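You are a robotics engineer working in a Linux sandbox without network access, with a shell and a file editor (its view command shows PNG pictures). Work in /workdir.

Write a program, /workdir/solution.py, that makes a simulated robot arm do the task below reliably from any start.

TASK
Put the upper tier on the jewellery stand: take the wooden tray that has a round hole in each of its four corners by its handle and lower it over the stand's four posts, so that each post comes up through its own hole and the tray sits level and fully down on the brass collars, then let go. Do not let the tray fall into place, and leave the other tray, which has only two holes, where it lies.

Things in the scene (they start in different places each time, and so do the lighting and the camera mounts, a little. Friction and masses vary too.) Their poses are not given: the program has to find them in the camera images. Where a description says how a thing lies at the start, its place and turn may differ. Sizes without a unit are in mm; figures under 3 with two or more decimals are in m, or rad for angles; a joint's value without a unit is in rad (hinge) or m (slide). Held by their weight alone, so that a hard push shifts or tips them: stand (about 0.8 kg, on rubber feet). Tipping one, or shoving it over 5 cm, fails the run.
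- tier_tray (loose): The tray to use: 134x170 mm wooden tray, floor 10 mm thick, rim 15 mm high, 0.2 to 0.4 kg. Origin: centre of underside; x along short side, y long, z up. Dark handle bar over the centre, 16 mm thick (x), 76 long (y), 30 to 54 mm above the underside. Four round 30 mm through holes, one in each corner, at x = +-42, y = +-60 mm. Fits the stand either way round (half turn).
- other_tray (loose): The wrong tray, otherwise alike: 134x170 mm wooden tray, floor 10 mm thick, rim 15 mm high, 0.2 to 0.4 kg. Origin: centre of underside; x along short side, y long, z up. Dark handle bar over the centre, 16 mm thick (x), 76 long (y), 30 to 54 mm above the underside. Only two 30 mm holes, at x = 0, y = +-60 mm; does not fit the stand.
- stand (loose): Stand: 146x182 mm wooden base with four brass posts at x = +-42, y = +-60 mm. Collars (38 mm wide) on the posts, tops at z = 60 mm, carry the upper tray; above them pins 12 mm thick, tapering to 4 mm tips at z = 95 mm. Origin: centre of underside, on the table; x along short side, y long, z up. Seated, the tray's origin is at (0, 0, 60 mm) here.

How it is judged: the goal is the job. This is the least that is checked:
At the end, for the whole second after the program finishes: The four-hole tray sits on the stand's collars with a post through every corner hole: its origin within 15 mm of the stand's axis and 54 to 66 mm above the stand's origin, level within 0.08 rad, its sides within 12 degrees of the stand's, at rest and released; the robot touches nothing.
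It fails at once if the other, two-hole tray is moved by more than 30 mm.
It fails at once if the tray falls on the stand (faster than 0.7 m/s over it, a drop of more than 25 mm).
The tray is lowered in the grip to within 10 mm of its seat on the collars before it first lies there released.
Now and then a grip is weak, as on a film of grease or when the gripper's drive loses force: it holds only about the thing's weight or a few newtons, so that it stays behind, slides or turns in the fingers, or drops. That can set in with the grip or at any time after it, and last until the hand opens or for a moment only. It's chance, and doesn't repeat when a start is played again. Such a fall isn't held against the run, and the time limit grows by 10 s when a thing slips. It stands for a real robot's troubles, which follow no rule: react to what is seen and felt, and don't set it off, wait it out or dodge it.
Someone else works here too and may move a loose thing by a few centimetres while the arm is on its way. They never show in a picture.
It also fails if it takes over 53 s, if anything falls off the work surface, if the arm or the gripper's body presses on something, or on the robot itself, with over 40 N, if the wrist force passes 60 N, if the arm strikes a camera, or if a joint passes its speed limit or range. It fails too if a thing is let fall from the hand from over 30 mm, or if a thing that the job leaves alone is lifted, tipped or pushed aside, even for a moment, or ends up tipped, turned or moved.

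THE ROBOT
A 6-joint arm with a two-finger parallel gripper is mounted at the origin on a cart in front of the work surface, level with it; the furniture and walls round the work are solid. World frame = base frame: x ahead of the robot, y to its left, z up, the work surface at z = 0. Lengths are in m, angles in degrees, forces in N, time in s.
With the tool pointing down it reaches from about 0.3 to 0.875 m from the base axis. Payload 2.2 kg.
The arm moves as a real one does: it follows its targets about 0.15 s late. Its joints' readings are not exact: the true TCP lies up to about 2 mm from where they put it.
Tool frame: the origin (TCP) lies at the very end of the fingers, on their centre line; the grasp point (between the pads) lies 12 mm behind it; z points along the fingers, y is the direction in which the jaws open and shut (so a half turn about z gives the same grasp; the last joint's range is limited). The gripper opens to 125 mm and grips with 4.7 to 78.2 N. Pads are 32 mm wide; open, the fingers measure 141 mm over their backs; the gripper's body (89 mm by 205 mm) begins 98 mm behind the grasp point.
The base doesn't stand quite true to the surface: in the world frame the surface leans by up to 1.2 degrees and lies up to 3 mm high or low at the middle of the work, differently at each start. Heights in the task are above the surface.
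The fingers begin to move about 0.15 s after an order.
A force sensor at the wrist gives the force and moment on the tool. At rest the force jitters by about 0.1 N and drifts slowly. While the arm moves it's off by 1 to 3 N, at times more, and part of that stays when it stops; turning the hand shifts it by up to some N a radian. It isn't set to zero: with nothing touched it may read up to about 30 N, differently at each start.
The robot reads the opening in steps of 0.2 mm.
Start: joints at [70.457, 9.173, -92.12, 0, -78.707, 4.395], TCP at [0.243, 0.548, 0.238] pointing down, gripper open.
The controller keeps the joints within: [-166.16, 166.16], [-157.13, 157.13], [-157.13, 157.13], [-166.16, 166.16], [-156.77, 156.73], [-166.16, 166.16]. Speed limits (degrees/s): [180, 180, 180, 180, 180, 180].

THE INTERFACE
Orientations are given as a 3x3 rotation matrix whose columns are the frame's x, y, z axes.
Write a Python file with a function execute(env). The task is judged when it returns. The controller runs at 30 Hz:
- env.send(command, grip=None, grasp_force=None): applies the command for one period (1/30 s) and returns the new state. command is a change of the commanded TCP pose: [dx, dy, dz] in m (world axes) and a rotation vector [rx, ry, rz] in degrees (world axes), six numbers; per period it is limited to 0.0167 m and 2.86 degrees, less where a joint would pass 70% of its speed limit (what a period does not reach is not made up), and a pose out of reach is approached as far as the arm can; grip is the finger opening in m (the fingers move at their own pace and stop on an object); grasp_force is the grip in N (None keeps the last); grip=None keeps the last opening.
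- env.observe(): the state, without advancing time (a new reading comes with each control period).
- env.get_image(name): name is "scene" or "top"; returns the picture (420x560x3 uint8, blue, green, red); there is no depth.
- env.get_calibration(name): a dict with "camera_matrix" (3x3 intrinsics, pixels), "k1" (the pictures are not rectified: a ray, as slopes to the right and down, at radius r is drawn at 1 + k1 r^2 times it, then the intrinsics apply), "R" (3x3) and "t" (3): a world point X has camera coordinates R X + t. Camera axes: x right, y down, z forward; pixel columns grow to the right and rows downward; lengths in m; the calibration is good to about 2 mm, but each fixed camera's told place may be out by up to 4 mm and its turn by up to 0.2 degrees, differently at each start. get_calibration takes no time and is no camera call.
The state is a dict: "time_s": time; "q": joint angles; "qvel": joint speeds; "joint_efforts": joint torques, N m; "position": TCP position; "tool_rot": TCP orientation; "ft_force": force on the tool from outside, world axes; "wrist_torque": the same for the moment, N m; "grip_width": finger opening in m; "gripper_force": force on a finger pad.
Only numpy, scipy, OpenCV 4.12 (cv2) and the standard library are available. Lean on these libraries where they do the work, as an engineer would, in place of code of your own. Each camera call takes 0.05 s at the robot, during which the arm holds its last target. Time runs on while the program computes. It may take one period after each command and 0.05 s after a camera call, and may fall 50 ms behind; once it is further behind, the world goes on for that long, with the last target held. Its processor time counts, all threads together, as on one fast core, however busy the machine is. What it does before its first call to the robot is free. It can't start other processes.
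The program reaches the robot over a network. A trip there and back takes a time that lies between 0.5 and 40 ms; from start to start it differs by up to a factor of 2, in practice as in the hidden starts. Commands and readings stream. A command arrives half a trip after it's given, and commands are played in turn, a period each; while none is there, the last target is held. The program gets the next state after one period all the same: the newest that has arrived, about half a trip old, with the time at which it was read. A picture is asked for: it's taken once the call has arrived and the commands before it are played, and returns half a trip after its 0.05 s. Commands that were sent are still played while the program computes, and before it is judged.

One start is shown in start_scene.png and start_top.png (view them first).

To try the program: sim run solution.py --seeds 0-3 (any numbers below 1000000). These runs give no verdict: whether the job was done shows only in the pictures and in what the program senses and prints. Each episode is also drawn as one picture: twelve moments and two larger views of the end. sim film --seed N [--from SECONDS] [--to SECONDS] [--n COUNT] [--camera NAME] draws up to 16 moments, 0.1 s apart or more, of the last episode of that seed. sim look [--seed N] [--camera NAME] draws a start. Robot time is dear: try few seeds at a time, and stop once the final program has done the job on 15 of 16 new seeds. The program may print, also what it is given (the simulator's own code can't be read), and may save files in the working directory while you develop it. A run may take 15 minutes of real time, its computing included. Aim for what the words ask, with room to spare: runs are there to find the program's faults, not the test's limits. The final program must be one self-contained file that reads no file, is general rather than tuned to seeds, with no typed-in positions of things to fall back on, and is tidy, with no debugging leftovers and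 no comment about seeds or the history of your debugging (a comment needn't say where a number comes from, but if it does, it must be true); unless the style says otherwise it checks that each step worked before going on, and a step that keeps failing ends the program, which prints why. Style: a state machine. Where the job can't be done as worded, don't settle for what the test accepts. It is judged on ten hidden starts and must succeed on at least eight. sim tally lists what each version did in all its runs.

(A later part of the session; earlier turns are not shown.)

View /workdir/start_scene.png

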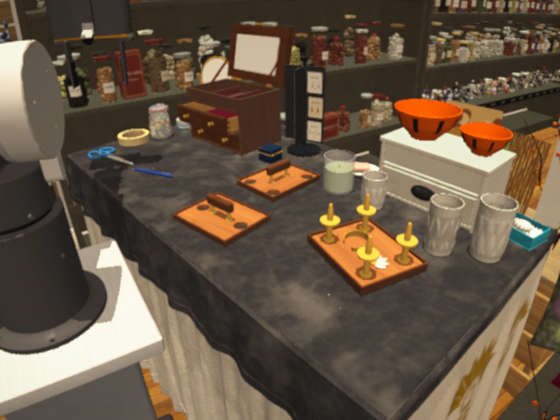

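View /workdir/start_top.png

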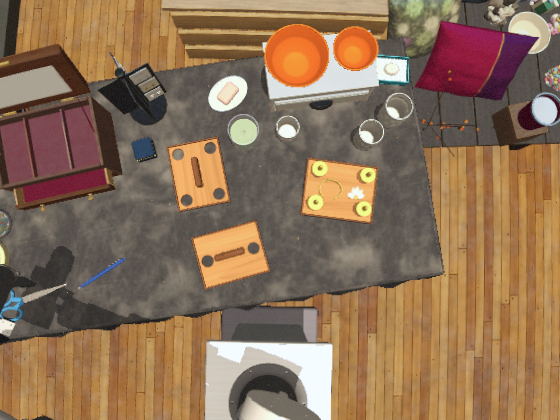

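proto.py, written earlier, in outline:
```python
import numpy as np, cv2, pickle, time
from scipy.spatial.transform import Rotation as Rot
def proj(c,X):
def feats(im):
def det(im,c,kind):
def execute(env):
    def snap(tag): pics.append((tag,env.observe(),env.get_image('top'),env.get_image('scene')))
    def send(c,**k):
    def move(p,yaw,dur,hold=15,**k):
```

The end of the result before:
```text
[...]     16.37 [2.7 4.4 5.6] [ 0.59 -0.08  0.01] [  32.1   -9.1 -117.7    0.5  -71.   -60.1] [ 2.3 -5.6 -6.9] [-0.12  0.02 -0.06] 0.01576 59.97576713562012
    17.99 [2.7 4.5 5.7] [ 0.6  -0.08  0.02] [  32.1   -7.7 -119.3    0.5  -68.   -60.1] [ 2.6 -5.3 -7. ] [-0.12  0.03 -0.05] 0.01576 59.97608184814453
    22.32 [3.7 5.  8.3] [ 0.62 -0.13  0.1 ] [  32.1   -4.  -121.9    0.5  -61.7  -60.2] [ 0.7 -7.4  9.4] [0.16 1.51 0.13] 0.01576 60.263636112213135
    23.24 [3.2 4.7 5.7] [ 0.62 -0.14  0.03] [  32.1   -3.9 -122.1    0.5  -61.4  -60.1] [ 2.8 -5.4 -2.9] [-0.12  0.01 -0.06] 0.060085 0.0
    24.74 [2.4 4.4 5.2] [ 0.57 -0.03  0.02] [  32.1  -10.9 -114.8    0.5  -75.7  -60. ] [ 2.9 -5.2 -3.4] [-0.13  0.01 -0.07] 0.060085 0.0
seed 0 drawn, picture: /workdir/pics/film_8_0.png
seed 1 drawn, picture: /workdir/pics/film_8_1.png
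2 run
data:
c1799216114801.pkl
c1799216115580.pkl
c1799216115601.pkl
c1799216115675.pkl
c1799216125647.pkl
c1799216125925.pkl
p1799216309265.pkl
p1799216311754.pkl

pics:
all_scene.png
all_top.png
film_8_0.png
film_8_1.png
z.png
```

```bash
cd /workdir; cat > v2.py <<'E'
import pickle,glob,cv2,numpy as np
from proto import proj
for k,f in enumerate(sorted(glob.glob('data/p*.pkl'))):
    d=pickle.load(open(f,'rb')); rows=[]
    for j,n in enumerate(('top','scene')):
        r=[]
        for tag,s,*im in d['pics']:
            if tag in('high','pre','grip','lift2','hover','hover2','seat','end'):
                u=proj(d['cal'][n],np.r_[s['position'][:2],.06]); r.append(cv2.resize(cv2.getRectSubPix(im[j],(160,160),tuple(u)),None,fx=3,fy=3,interpolation=cv2.INTER_CUBIC))
        rows+=[np.hstack(r[:4]),np.hstack(r[4:])]
    cv2.imwrite(f'pics/p{k}.png',np.vstack(rows))
import matplotlib; matplotlib.use('Agg'); import matplotlib.pyplot as P
fig,a=P.subplots(4,2,figsize=(18,12))
for k,f in enumerate(sorted(glob.glob('data/p*.pkl'))):
    L=pickle.load(open(f,'rb'))['log']; t=[s['time_s'] for _,s in L]
    a[0,k].plot(t,[s['ft_force']-L[0][1]['ft_force'] for _,s in L]);a[0,k].set_ylim(-8,12);a[0,k].grid()
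    a[1,k].plot(t,[s['wrist_torque'] for _,s in L]);a[2,k].plot(t,[s['position']-p for p,s in L]);a[3,k].plot(t,[s['grip_width'] for p,s in L])
P.tight_layout();P.savefig('pics/log.png')
E
python3 v2.py
```

View /workdir/pics/p0.png

View /workdir/pics/p1.png

View /workdir/pics/film_8_1.png

```text
Traceback (most recent call last):
  File "/workdir/v2.py", line 12, in <module>
    import matplotlib; matplotlib.use('Agg'); import matplotlib.pyplot as P
    ^^^^^^^^^^^^^^^^^
ModuleNotFoundError: No module named 'matplotlib'
```

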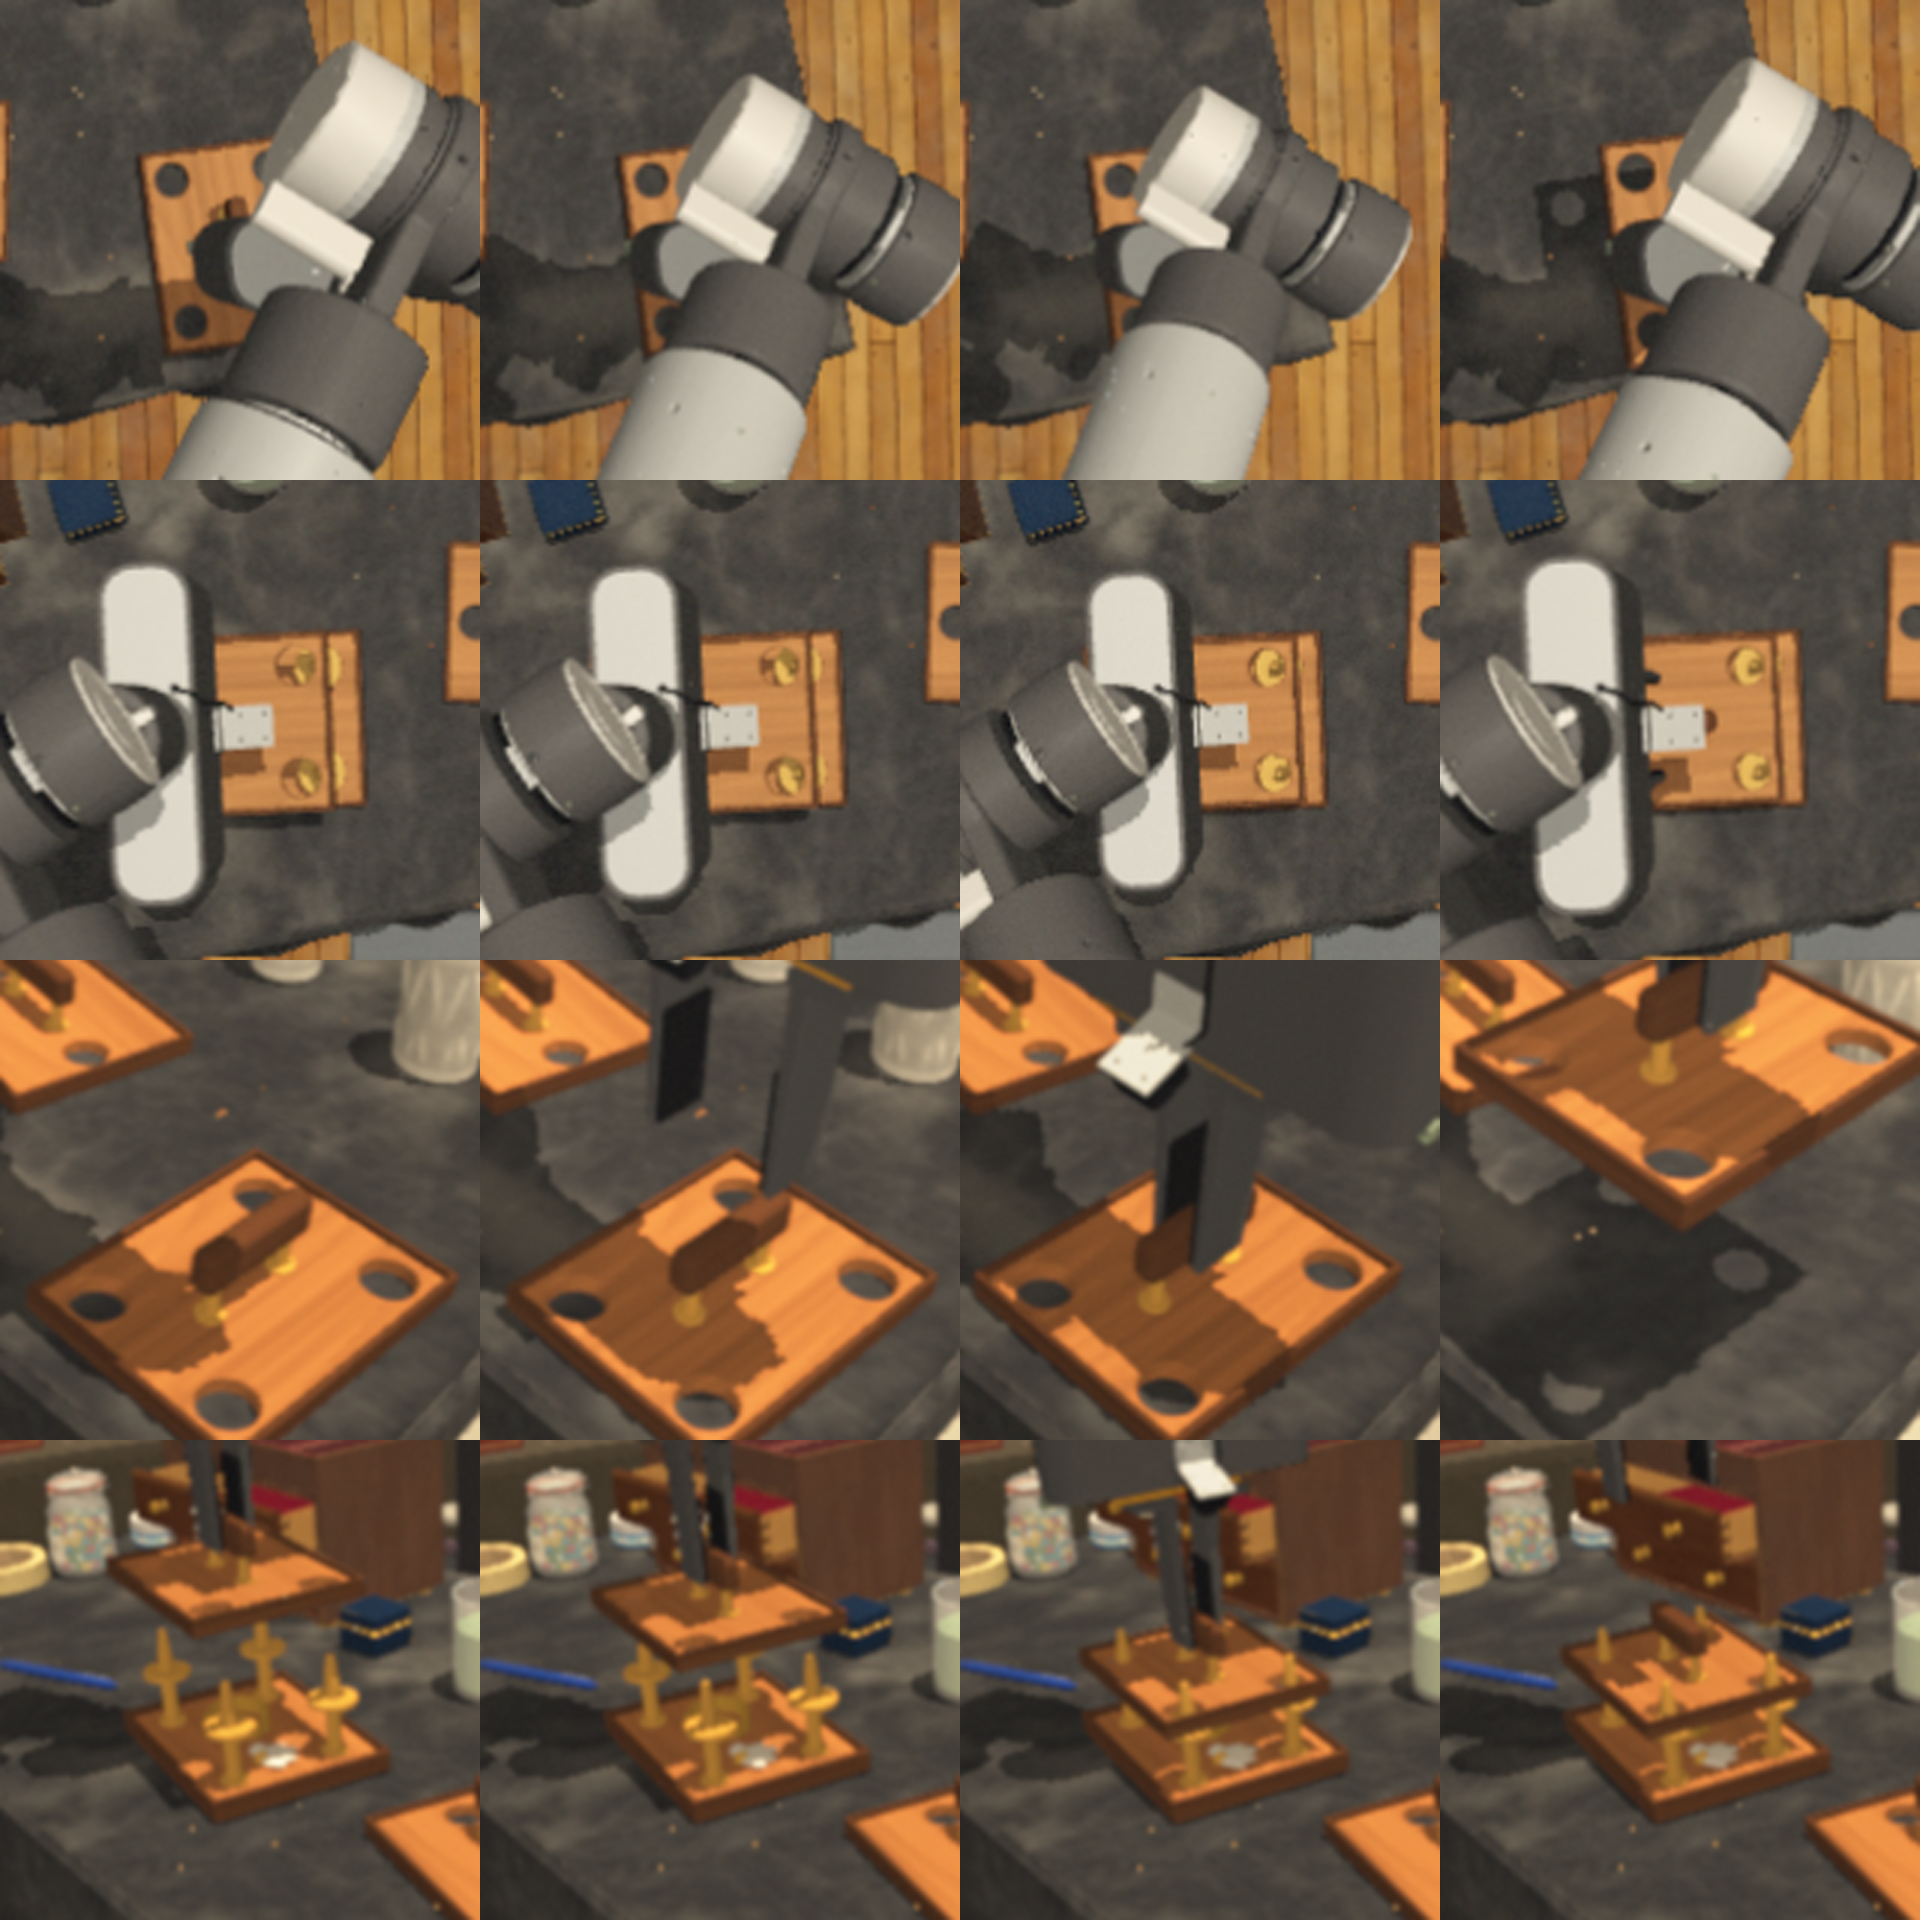

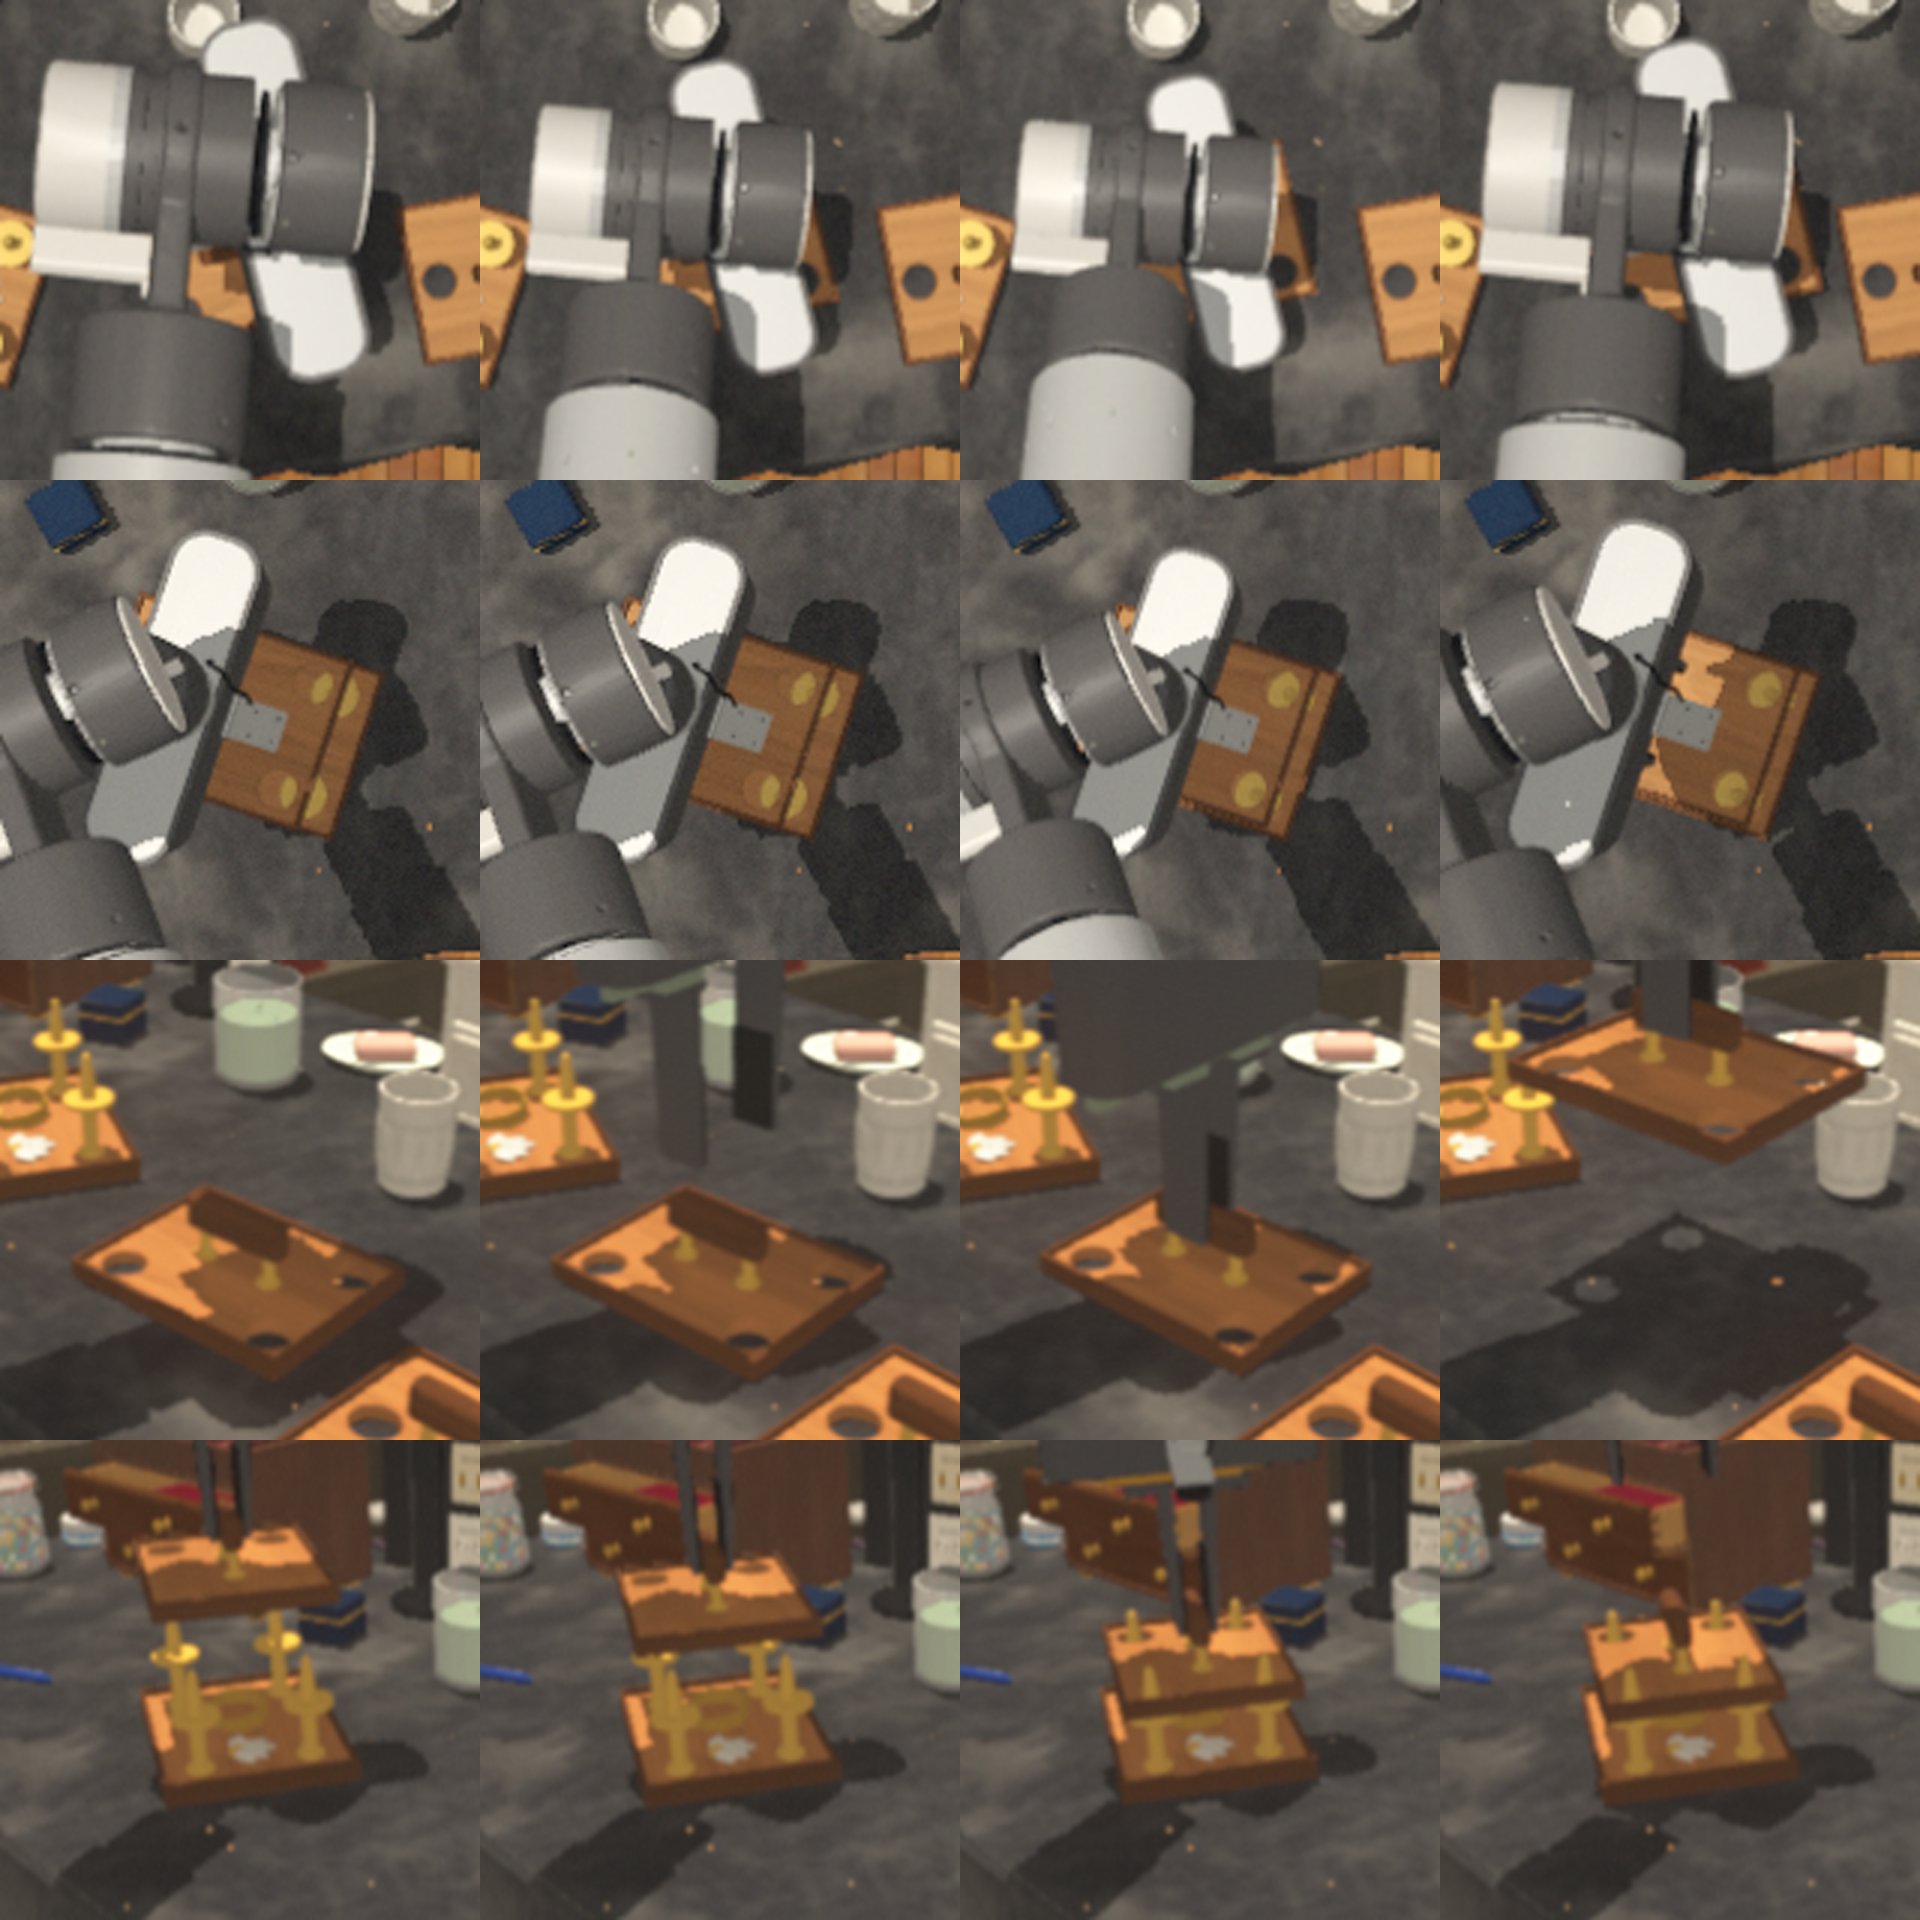

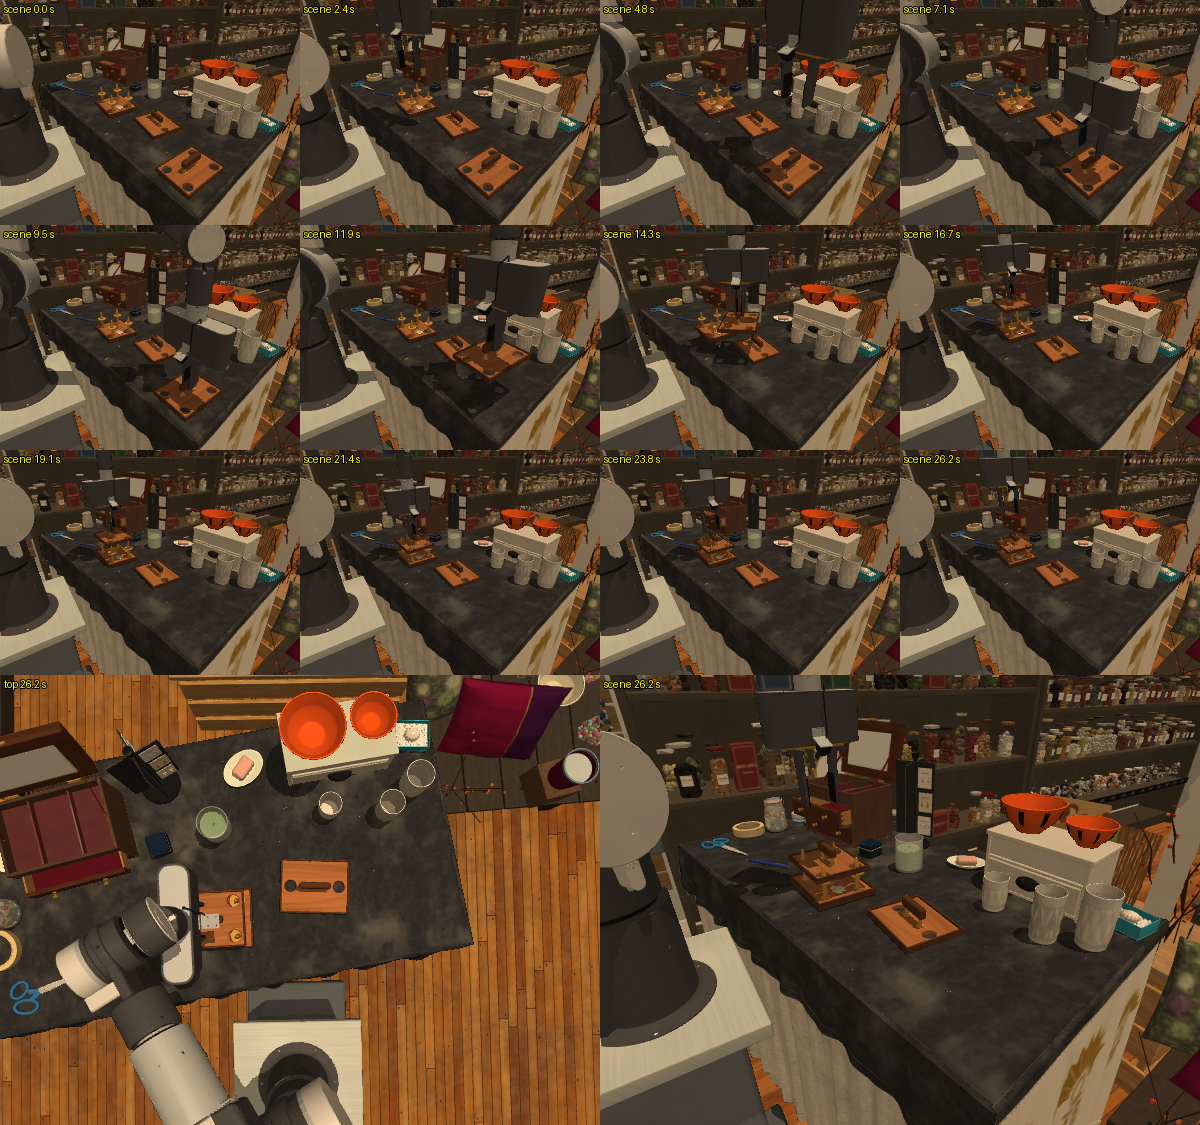

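```bash
cd /workdir; cat > v3.py <<'E'
import pickle,glob,numpy as np
np.set_printoptions(suppress=True,linewidth=200,precision=2)
f=sorted(glob.glob('data/p*.pkl'))[1]
L=pickle.load(open(f,'rb'))['log']
for i,(p,s) in enumerate(L):
    t=s['time_s']
    if (t<1.2 and i%2==0) or (8<t<8.9 and i%2==0) or (9.2<t<21.5 and i%6==0) or 21.5<t<23:
        print(round(t,2),(p*1e3).round(1),((s['position']-p)*1e3).round(1),s['ft_force'].round(1),s['wrist_torque'],round(s['grip_width']*1e3,1),round(s['gripper_force'],1))
E
python3 v3.py
```

```text
0.16 [240.7 543.4 229.2] [0.  0.1 0.2] [  3.7   7.5 -12.2] [ 0.18 -0.23 -0.08] 125.1 0.0
0.23 [240.7 543.3 229.2] [-0.1  0.  -0.1] [  3.8   7.2 -12.9] [ 0.17 -0.24 -0.08] 125.1 0.0
0.29 [240.8 542.9 229.2] [-0.2  0.3 -0.2] [  3.9   6.7 -13.1] [ 0.15 -0.23 -0.07] 124.7 0.0
0.36 [241.1 542.2 229.2] [-0.4  1.3  0.2] [  3.7   7.2 -12.2] [ 0.18 -0.22 -0.08] 113.9 0.0
0.42 [241.5 541.  229.2] [-0.9  2.2  0.4] [  3.3   6.7 -13. ] [ 0.11 -0.2  -0.08] 97.3 0.0
0.49 [242.2 539.1 229.2] [-1.   4.5  2.2] [  3.7   7.7 -12.8] [ 0.2  -0.2  -0.08] 79.4 0.0
0.56 [243.1 536.5 229.2] [-0.8  7.1  4.7] [  3.3   7.8 -13. ] [ 0.16 -0.19 -0.09] 65.2 0.0
0.62 [244.3 533.1 229.2] [-0.6 10.2  7.2] [  3.2   7.8 -12.9] [ 0.18 -0.21 -0.08] 61.3 0.0
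0.69 [245.8 528.8 229.2] [-0.5 13.   9.2] [  3.3   8.  -11.9] [ 0.19 -0.22 -0.08] 60.3 0.0
0.76 [247.7 523.6 229.2] [-1.  15.   9.5] [  2.7   6.9 -11.6] [ 0.16 -0.21 -0.08] 60.1 0.0
0.82 [249.9 517.5 229.2] [-1.7 16.7  9.3] [  3.2   7.1 -12.5] [ 0.16 -0.2  -0.07] 60.1 0.0
0.89 [252.4 510.3 229.2] [-2.3 18.7  9.3] [  3.8   6.8 -13.4] [ 0.16 -0.2  -0.08] 60.1 0.0
0.96 [255.3 502.1 229.2] [-3.  20.8  9.4] [  3.4   6.7 -12.6] [ 0.16 -0.21 -0.08] 60.1 0.0
1.02 [258.6 492.9 229.2] [-3.7 23.   9.5] [  6.    8.2 -12.6] [ 0.16 -0.23 -0.07] 60.1 0.0
1.09 [262.2 482.7 229.3] [-4.4 25.3  9.6] [  4.5   7.4 -12.5] [ 0.15 -0.22 -0.08] 60.1 0.0
1.16 [266.2 471.4 229.3] [-5.2 27.5  9.6] [  5.4   7.5 -12.6] [ 0.13 -0.22 -0.09] 60.1 0.0
8.01 [468. -96.  28.] [3.  5.  9.6] [  5.7  -5.9 -12.3] [-0.23 -0.06 -0.05] 60.1 0.0
8.07 [468. -96.  28.] [2.9 5.  9.5] [  6.   -5.6 -12.4] [-0.24 -0.07 -0.05] 60.1 0.0
8.27 [468. -96.  28.] [2.8 5.  9.4] [  5.8  -5.7 -12.4] [-0.23 -0.05 -0.04] 60.1 0.0
8.33 [468. -96.  28.] [2.8 5.  9.3] [  5.9  -6.1 -12.4] [-0.23 -0.07 -0.06] 60.1 0.0
8.4 [468. -96.  28.] [2.8 5.  9.3] [  5.8  -6.  -12.3] [-0.24 -0.08 -0.06] 55.6 0.0
8.47 [468. -96.  28.] [2.8 5.  9.3] [  5.7  -5.8 -12.2] [-0.22 -0.07 -0.06] 40.8 0.0
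8.53 [468. -96.  28.] [2.2 5.  9.3] [  2.7  -6.2 -11.4] [-0.31  0.32 -0.08] 23.4 0.1
8.6 [468. -96.  28.] [3.1 5.  9.3] [  6.6  -5.9 -14.1] [-0.21 -0.15 -0.07] 15.8 60.0
8.67 [468. -96.  28.] [2.8 5.  9.2] [  5.6  -6.2 -13.6] [-0.19 -0.1  -0.04] 15.8 60.0
8.73 [468. -96.  28.] [2.8 5.  9.2] [  5.9  -5.8 -13.2] [-0.17 -0.13 -0.05] 15.8 60.0
8.8 [468. -96.  28.] [2.8 5.  9.2] [  5.6  -5.8 -13. ] [-0.14 -0.12 -0.06] 15.8 60.0
8.87 [468. -96.  28.] [2.8 4.9 9.2] [  5.5  -5.8 -13.1] [-0.16 -0.12 -0.04] 15.8 60.0
9.46 [468.  -96.   29.1] [2.8 5.  8. ] [  5.6  -5.8 -13.1] [-0.16 -0.12 -0.04] 15.8 60.0
9.66 [468.  -96.   39.1] [ 0.6  5.1 -0.4] [  5.7  -6.5 -14.9] [-0.2   0.   -0.05] 15.8 60.0
9.86 [468.  -96.   53.3] [ 1.9  4.9 -1.5] [  5.3  -6.2 -14.5] [-0.21 -0.08 -0.05] 15.8 60.0
10.06 [468.  -96.   59.8] [3.2 4.7 5.3] [  6.   -5.  -14.1] [-0.2  -0.06 -0.04] 15.8 60.0
10.26 [468. -96.  60.] [2.7 4.8 8.8] [  5.4  -5.8 -14.6] [-0.22 -0.06 -0.05] 15.8 60.0
10.46 [468. -96.  60.] [2.5 4.9 8.9] [  5.8  -6.  -14.6] [-0.21 -0.06 -0.05] 15.8 60.0
10.78 [468. -96.  60.] [2.7 4.9 9.2] [  5.7  -6.1 -14.5] [-0.21 -0.07 -0.04] 15.8 60.0
10.98 [468.  -96.   69.1] [2.2 5.  1.3] [  6.   -6.1 -15.4] [-0.21 -0.06 -0.05] 15.8 60.0
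11.18 [468.  -96.   99.5] [  1.9   5.  -13.6] [  4.8  -5.4 -16.5] [-0.21 -0.05 -0.05] 15.8 60.0
11.38 [468.  -96.  137.5] [  3.2   4.9 -17.1] [  5.5  -6.7 -14.9] [-0.2  -0.06 -0.05] 15.8 60.0
11.58 [468.  -96.  161.3] [ 4.1  4.8 -5.6] [  5.2  -5.6 -14.1] [-0.22 -0.05 -0.05] 15.8 60.0
11.78 [468. -96. 165.] [3.5 4.9 7.2] [  6.   -6.4 -13.7] [-0.22 -0.05 -0.05] 15.8 60.0
11.98 [468. -96. 165.] [2.1 5.1 8.3] [  5.9  -5.9 -14.7] [-0.21 -0.05 -0.06] 15.8 60.0
12.18 [468. -96. 165.] [2.4 5.  8.8] [  5.9  -5.8 -14.6] [-0.21 -0.07 -0.04] 15.8 60.0
12.51 [468.  -95.9 165. ] [2.7 4.9 9.2] [  5.8  -5.6 -14.7] [-0.21 -0.05 -0.05] 15.8 60.0
12.71 [467.8 -94.1 165. ] [3.  3.5 9.4] [  5.7  -6.2 -14.5] [-0.21 -0.05 -0.05] 15.8 60.0
12.91 [467.3 -88.7 165. ] [ 4.4  0.9 10.5] [  6.1  -6.2 -14.7] [-0.24 -0.09 -0.06] 15.8 60.0
13.11 [466.4 -78.9 165. ] [ 3.8 -2.4  9.8] [  6.4  -5.2 -14.8] [-0.24 -0.07 -0.06] 15.8 60.0
13.31 [465.1 -64.2 165. ] [ 3.9 -6.   9.8] [  7.4  -5.6 -14.9] [-0.24 -0.09 -0.06] 15.8 60.0
13.51 [463.3 -44.9 165. ] [ 4.  -9.4  9.9] [  7.5  -3.6 -14.9] [-0.22 -0.13 -0.06] 15.8 60.0
13.71 [461.2 -21.6 165. ] [  4.  -12.2   9.9] [  7.6  -3.5 -14.8] [-0.22 -0.15 -0.08] 15.8 60.0
13.91 [458.8   4.5 165. ] [  4.1 -14.3  10. ] [  8.5  -2.9 -14.3] [-0.19 -0.19 -0.07] 15.8 60.0
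14.11 [456.2  32.2 165. ] [  4.3 -15.4  10. ] [  9.8   0.3 -13.4] [-0.13 -0.21 -0.08] 15.8 60.0
14.31 [453.7  59.9 165. ] [  4.3 -15.5  10. ] [  9.    2.9 -13.7] [-0.09 -0.24 -0.08] 15.8 60.0
14.51 [451.2  86.4 165. ] [  3.3 -14.7   9.6] [  8.9   4.1 -12.8] [-0.03 -0.27 -0.07] 15.8 60.0
14.71 [449.  110.2 165. ] [  2.6 -13.    9.2] [  7.4   5.2 -14.3] [ 0.01 -0.25 -0.09] 15.8 60.0
14.91 [447.2 130.3 165. ] [  2.3 -10.2   9.2] [  5.1   5.3 -15.6] [ 0.06 -0.23 -0.09] 15.8 60.0
15.11 [445.8 145.8 165. ] [ 2.  -6.9  9.1] [  4.7   8.  -13.7] [ 0.09 -0.22 -0.08] 15.8 60.0
15.31 [444.8 156.4 165. ] [ 1.7 -3.3  9.1] [  3.2   7.4 -15.1] [ 0.11 -0.2  -0.08] 15.8 60.0
15.51 [444.2 162.5 165. ] [1.5 0.1 9.1] [  3.5   7.2 -14.4] [ 0.13 -0.2  -0.08] 15.8 60.0
15.71 [444.  164.7 165. ] [2.2 3.1 9.2] [  3.8   7.5 -13.9] [ 0.13 -0.21 -0.08] 15.8 60.0
15.91 [444. 165. 165.] [2.5 4.6 9.2] [  3.1   7.7 -14.7] [ 0.12 -0.16 -0.06] 15.8 60.0
16.11 [444. 165. 165.] [2.7 4.9 9.3] [  3.    7.3 -14.7] [ 0.11 -0.17 -0.07] 15.8 60.0
16.31 [444. 165. 165.] [2.8 4.9 9.3] [  2.9   7.2 -14.5] [ 0.12 -0.16 -0.08] 15.8 60.0
16.63 [444.  165.  164.5] [2.8 5.  9.8] [  3.    7.3 -14.5] [ 0.1  -0.17 -0.09] 15.8 60.0
16.83 [444.  165.  159.8] [ 3.8  5.5 14. ] [  3.    7.5 -14.5] [ 0.1  -0.15 -0.08] 15.8 60.0
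17.03 [444.  165.  150.9] [ 3.5  5.4 16.4] [  2.7   7.  -13.5] [ 0.09 -0.15 -0.07] 15.8 60.0
17.23 [444. 165. 143.] [ 2.8  5.1 14.8] [  3.3   6.9 -14.5] [ 0.1  -0.17 -0.07] 15.8 60.0
17.43 [444.  165.  140.1] [ 2.6  5.  11.2] [  2.9   7.1 -15.2] [ 0.1  -0.18 -0.08] 15.8 60.0
17.63 [444. 165. 140.] [2.8 5.1 9.6] [  3.    7.4 -14.9] [ 0.1  -0.17 -0.07] 15.8 60.0
17.83 [444. 165. 140.] [2.9 5.1 9.5] [  2.8   7.4 -14.7] [ 0.1  -0.17 -0.07] 15.8 60.0
18.16 [444.  165.  139.5] [2.7 5.1 9.8] [  2.9   7.2 -14.6] [ 0.09 -0.16 -0.09] 15.8 60.0
18.36 [444.  165.  136.5] [ 2.9  5.1 11.4] [  3.1   7.2 -13.9] [ 0.1  -0.17 -0.08] 15.8 60.0
18.56 [444.  165.  133.5] [ 2.7  5.  11.4] [  2.5   7.4 -13.9] [ 0.11 -0.17 -0.07] 15.8 60.0
18.76 [444.  165.  130.5] [ 2.8  5.  11.5] [  3.    7.4 -14.2] [ 0.11 -0.18 -0.07] 15.8 60.0
18.96 [444.  165.  127.5] [ 2.8  5.1 11.5] [  3.2   7.5 -14.4] [ 0.1  -0.18 -0.08] 15.8 60.0
19.16 [444.  165.  124.5] [ 2.8  5.  11.5] [  2.7   7.3 -14.2] [ 0.1  -0.17 -0.08] 15.8 60.0
19.36 [444.  165.  121.5] [ 2.5  4.6 11.6] [  2.3   5.8 -14. ] [-0.22 -0.01 -0.01] 15.8 60.0
19.56 [444.  165.  118.5] [ 2.   4.  11.2] [  2.3   4.1 -13.3] [-0.73  0.16  0.08] 15.8 60.0
19.76 [444.  165.  115.5] [ 2.5  4.4 11.4] [  1.8   4.1 -13.1] [-0.78  0.18  0.08] 15.8 60.0
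19.96 [444.  165.  112.5] [ 2.7  4.7 11.5] [  2.    3.8 -12.7] [-0.86  0.2   0.09] 15.8 60.0
20.16 [444.  165.  109.5] [ 2.7  4.8 11.5] [  2.1   3.3 -12.9] [-0.94  0.19  0.07] 15.8 60.0
20.36 [444.  165.  106.5] [ 2.7  4.9 11.4] [  1.5   3.2 -13. ] [-1.03  0.2   0.02] 15.8 60.0
20.56 [444.  165.  103.5] [ 2.7  5.  11.4] [  1.9   3.3 -12.9] [-1.02  0.21 -0.02] 15.8 60.0
20.76 [444.  165.  100.5] [ 2.7  5.1 11.3] [  1.8   3.6 -14. ] [-0.97  0.18 -0.03] 15.8 60.0
20.96 [444.  165.   97.5] [ 2.7  5.  11.4] [  1.9   3.3 -13.4] [-1.05  0.2  -0.05] 15.8 60.0
21.16 [444.  165.   94.5] [ 2.7  5.  11.4] [  1.9   3.1 -13.3] [-1.1   0.23 -0.05] 15.8 60.0
21.36 [444.  165.   91.5] [ 2.7  5.  11.4] [  1.6   3.3 -12.9] [-1.12  0.24 -0.06] 15.8 60.0
21.52 [444. 165.  89.] [ 2.8  4.9 12.4] [-0.8  2.2 -5.9] [-1.12  0.68 -0.05] 15.8 60.0
21.56 [444. 165.  89.] [ 2.9  4.9 12.3] [-1.6  1.6 -3.5] [-1.07  0.86 -0.03] 15.8 60.0
21.59 [444. 165.  89.] [ 2.9  4.9 12.2] [-2.   1.1 -1.6] [-1.04  0.98  0.01] 15.8 60.0
21.62 [444. 165.  89.] [ 3.1  5.  12.1] [-2.2  1.3 -0.4] [-0.95  1.06  0.02] 15.8 60.0
21.66 [444. 165.  89.] [ 3.2  5.2 12.1] [-2.5  1.9  0.1] [-0.82  1.12  0.02] 15.8 60.0
21.69 [444. 165.  89.] [ 3.3  5.3 12.1] [-2.8  1.7  1. ] [-0.83  1.22  0.02] 15.8 60.0
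21.73 [444. 165.  89.] [ 3.3  5.2 12. ] [-2.9  1.4  1.5] [-0.8   1.25  0.02] 15.8 60.0
21.76 [444. 165.  89.] [ 3.3  5.2 12. ] [-3.1  1.5  1.6] [-0.82  1.28  0.03] 15.8 60.0
21.79 [444. 165.  89.] [ 3.3  5.2 12. ] [-3.   1.5  1.6] [-0.84  1.28  0.02] 15.8 60.0
21.82 [444. 165.  89.] [ 3.3  5.2 12. ] [-3.   1.3  1.7] [-0.81  1.29  0.02] 15.8 60.0
21.86 [444. 165.  89.] [ 3.3  5.2 12. ] [-3.1  1.2  1.8] [-0.84  1.32  0.02] 15.8 60.0
21.89 [444. 165.  89.] [ 3.3  5.3 12. ] [-3.3  1.4  1.5] [-0.83  1.3   0.02] 15.8 60.0
21.93 [444. 165.  89.] [ 3.2  5.2 12. ] [-3.2  1.4  1.8] [-0.84  1.31  0.02] 15.8 60.0
21.96 [444. 165.  89.] [ 3.3  5.2 12. ] [-3.   1.5  1.8] [-0.85  1.31  0.04] 15.8 60.0
21.99 [444. 165.  89.] [ 3.3  5.2 12. ] [-3.1  1.3  1.8] [-0.85  1.32  0.02] 15.8 60.0
22.02 [444. 165.  89.] [ 3.3  5.2 12. ] [-3.1  1.4  1.8] [-0.85  1.31  0.03] 15.8 60.0
22.06 [444. 165.  89.] [ 3.3  5.2 12. ] [-3.2  1.4  1.9] [-0.85  1.32  0.03] 15.8 60.0
22.09 [444. 165.  89.] [ 3.3  5.3 12. ] [-3.2  1.4  1.9] [-0.84  1.32  0.03] 15.8 60.0
22.12 [444. 165.  89.] [ 3.2  5.2 12. ] [-3.3  1.3  1.8] [-0.85  1.31  0.03] 15.8 60.0
22.28 [444. 165.  89.] [ 3.3  5.2 12. ] [-3.1  1.3  1.8] [-0.84  1.32  0.02] 15.8 60.0
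22.32 [444. 165.  89.] [ 3.3  5.2 12. ] [-3.3  1.4  1.9] [-0.84  1.32  0.03] 15.8 60.0
22.35 [444. 165.  89.] [ 3.2  5.2 12. ] [-3.2  1.6  1.8] [-0.84  1.33  0.04] 15.8 60.0
22.38 [444. 165.  89.] [ 3.3  5.2 12. ] [-3.2  1.3  1.8] [-0.84  1.31  0.02] 15.8 60.0
22.42 [444. 165.  89.] [ 3.3  5.3 12. ] [-4.1  0.3 -6.4] [-0.88  0.97 -0.04] 16.2 3.2
22.45 [444. 165.  89.] [ 5.4  7.3 11.1] [  6.5   9.4 -13.4] [ 0.28 -0.59 -0.1 ] 20.3 0.0
22.48 [444. 165.  89.] [ 5.3  8.  10.5] [  2.6   9.1 -12.8] [ 0.33 -0.15 -0.07] 27.0 0.0
22.52 [444. 165.  89.] [ 4.9  7.5 10.3] [  2.5   6.9 -11.8] [-0.01 -0.13 -0.07] 34.9 0.0
22.55 [444. 165.  89.] [ 4.9  7.6 10.1] [  3.1   7.2 -12.7] [ 0.1  -0.19 -0.08] 43.5 0.0
22.58 [444. 165.  89.] [4.8 7.6 9.9] [  3.1   7.9 -12.3] [ 0.16 -0.2  -0.07] 51.4 0.0
22.62 [444. 165.  89.] [4.5 7.4 9.8] [  2.6   7.1 -12.1] [ 0.1  -0.16 -0.08] 55.8 0.0
22.65 [444. 165.  89.] [4.2 7.2 9.7] [  2.6   7.2 -12.1] [ 0.1  -0.15 -0.09] 57.9 0.0
22.68 [444. 165.  89.] [4.  7.  9.6] [  3.2   7.2 -12.3] [ 0.11 -0.19 -0.09] 58.9 0.0
22.72 [444. 165.  89.] [3.7 6.8 9.5] [  3.    7.2 -12.3] [ 0.11 -0.16 -0.08] 59.5 0.0
22.75 [444. 165.  89.] [3.6 6.5 9.5] [  3.1   7.4 -12.3] [ 0.11 -0.18 -0.08] 59.7 0.0
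22.78 [444. 165.  89.] [3.4 6.3 9.4] [  3.1   7.2 -12.7] [ 0.11 -0.18 -0.07] 59.9 0.0
22.82 [444. 165.  89.] [3.3 6.2 9.4] [  3.4   7.7 -12.6] [ 0.11 -0.18 -0.07] 59.9 0.0
22.85 [444. 165.  89.] [3.2 6.1 9.4] [  3.4   7.6 -12.5] [ 0.12 -0.18 -0.06] 59.9 0.0
22.88 [444. 165.  89.] [3.1 6.  9.4] [  3.2   7.6 -12.4] [ 0.11 -0.17 -0.09] 59.9 0.0
22.92 [444. 165.  89.] [3.1 5.9 9.4] [  3.1   7.5 -12.2] [ 0.11 -0.16 -0.07] 60.1 0.0
22.95 [444. 165.  89.] [3.  5.8 9.4] [  3.    7.6 -12.3] [ 0.12 -0.18 -0.07] 60.1 0.0
22.98 [444. 165.  89.] [2.9 5.8 9.3] [  3.    7.4 -12.4] [ 0.11 -0.17 -0.08] 60.1 0.0
```

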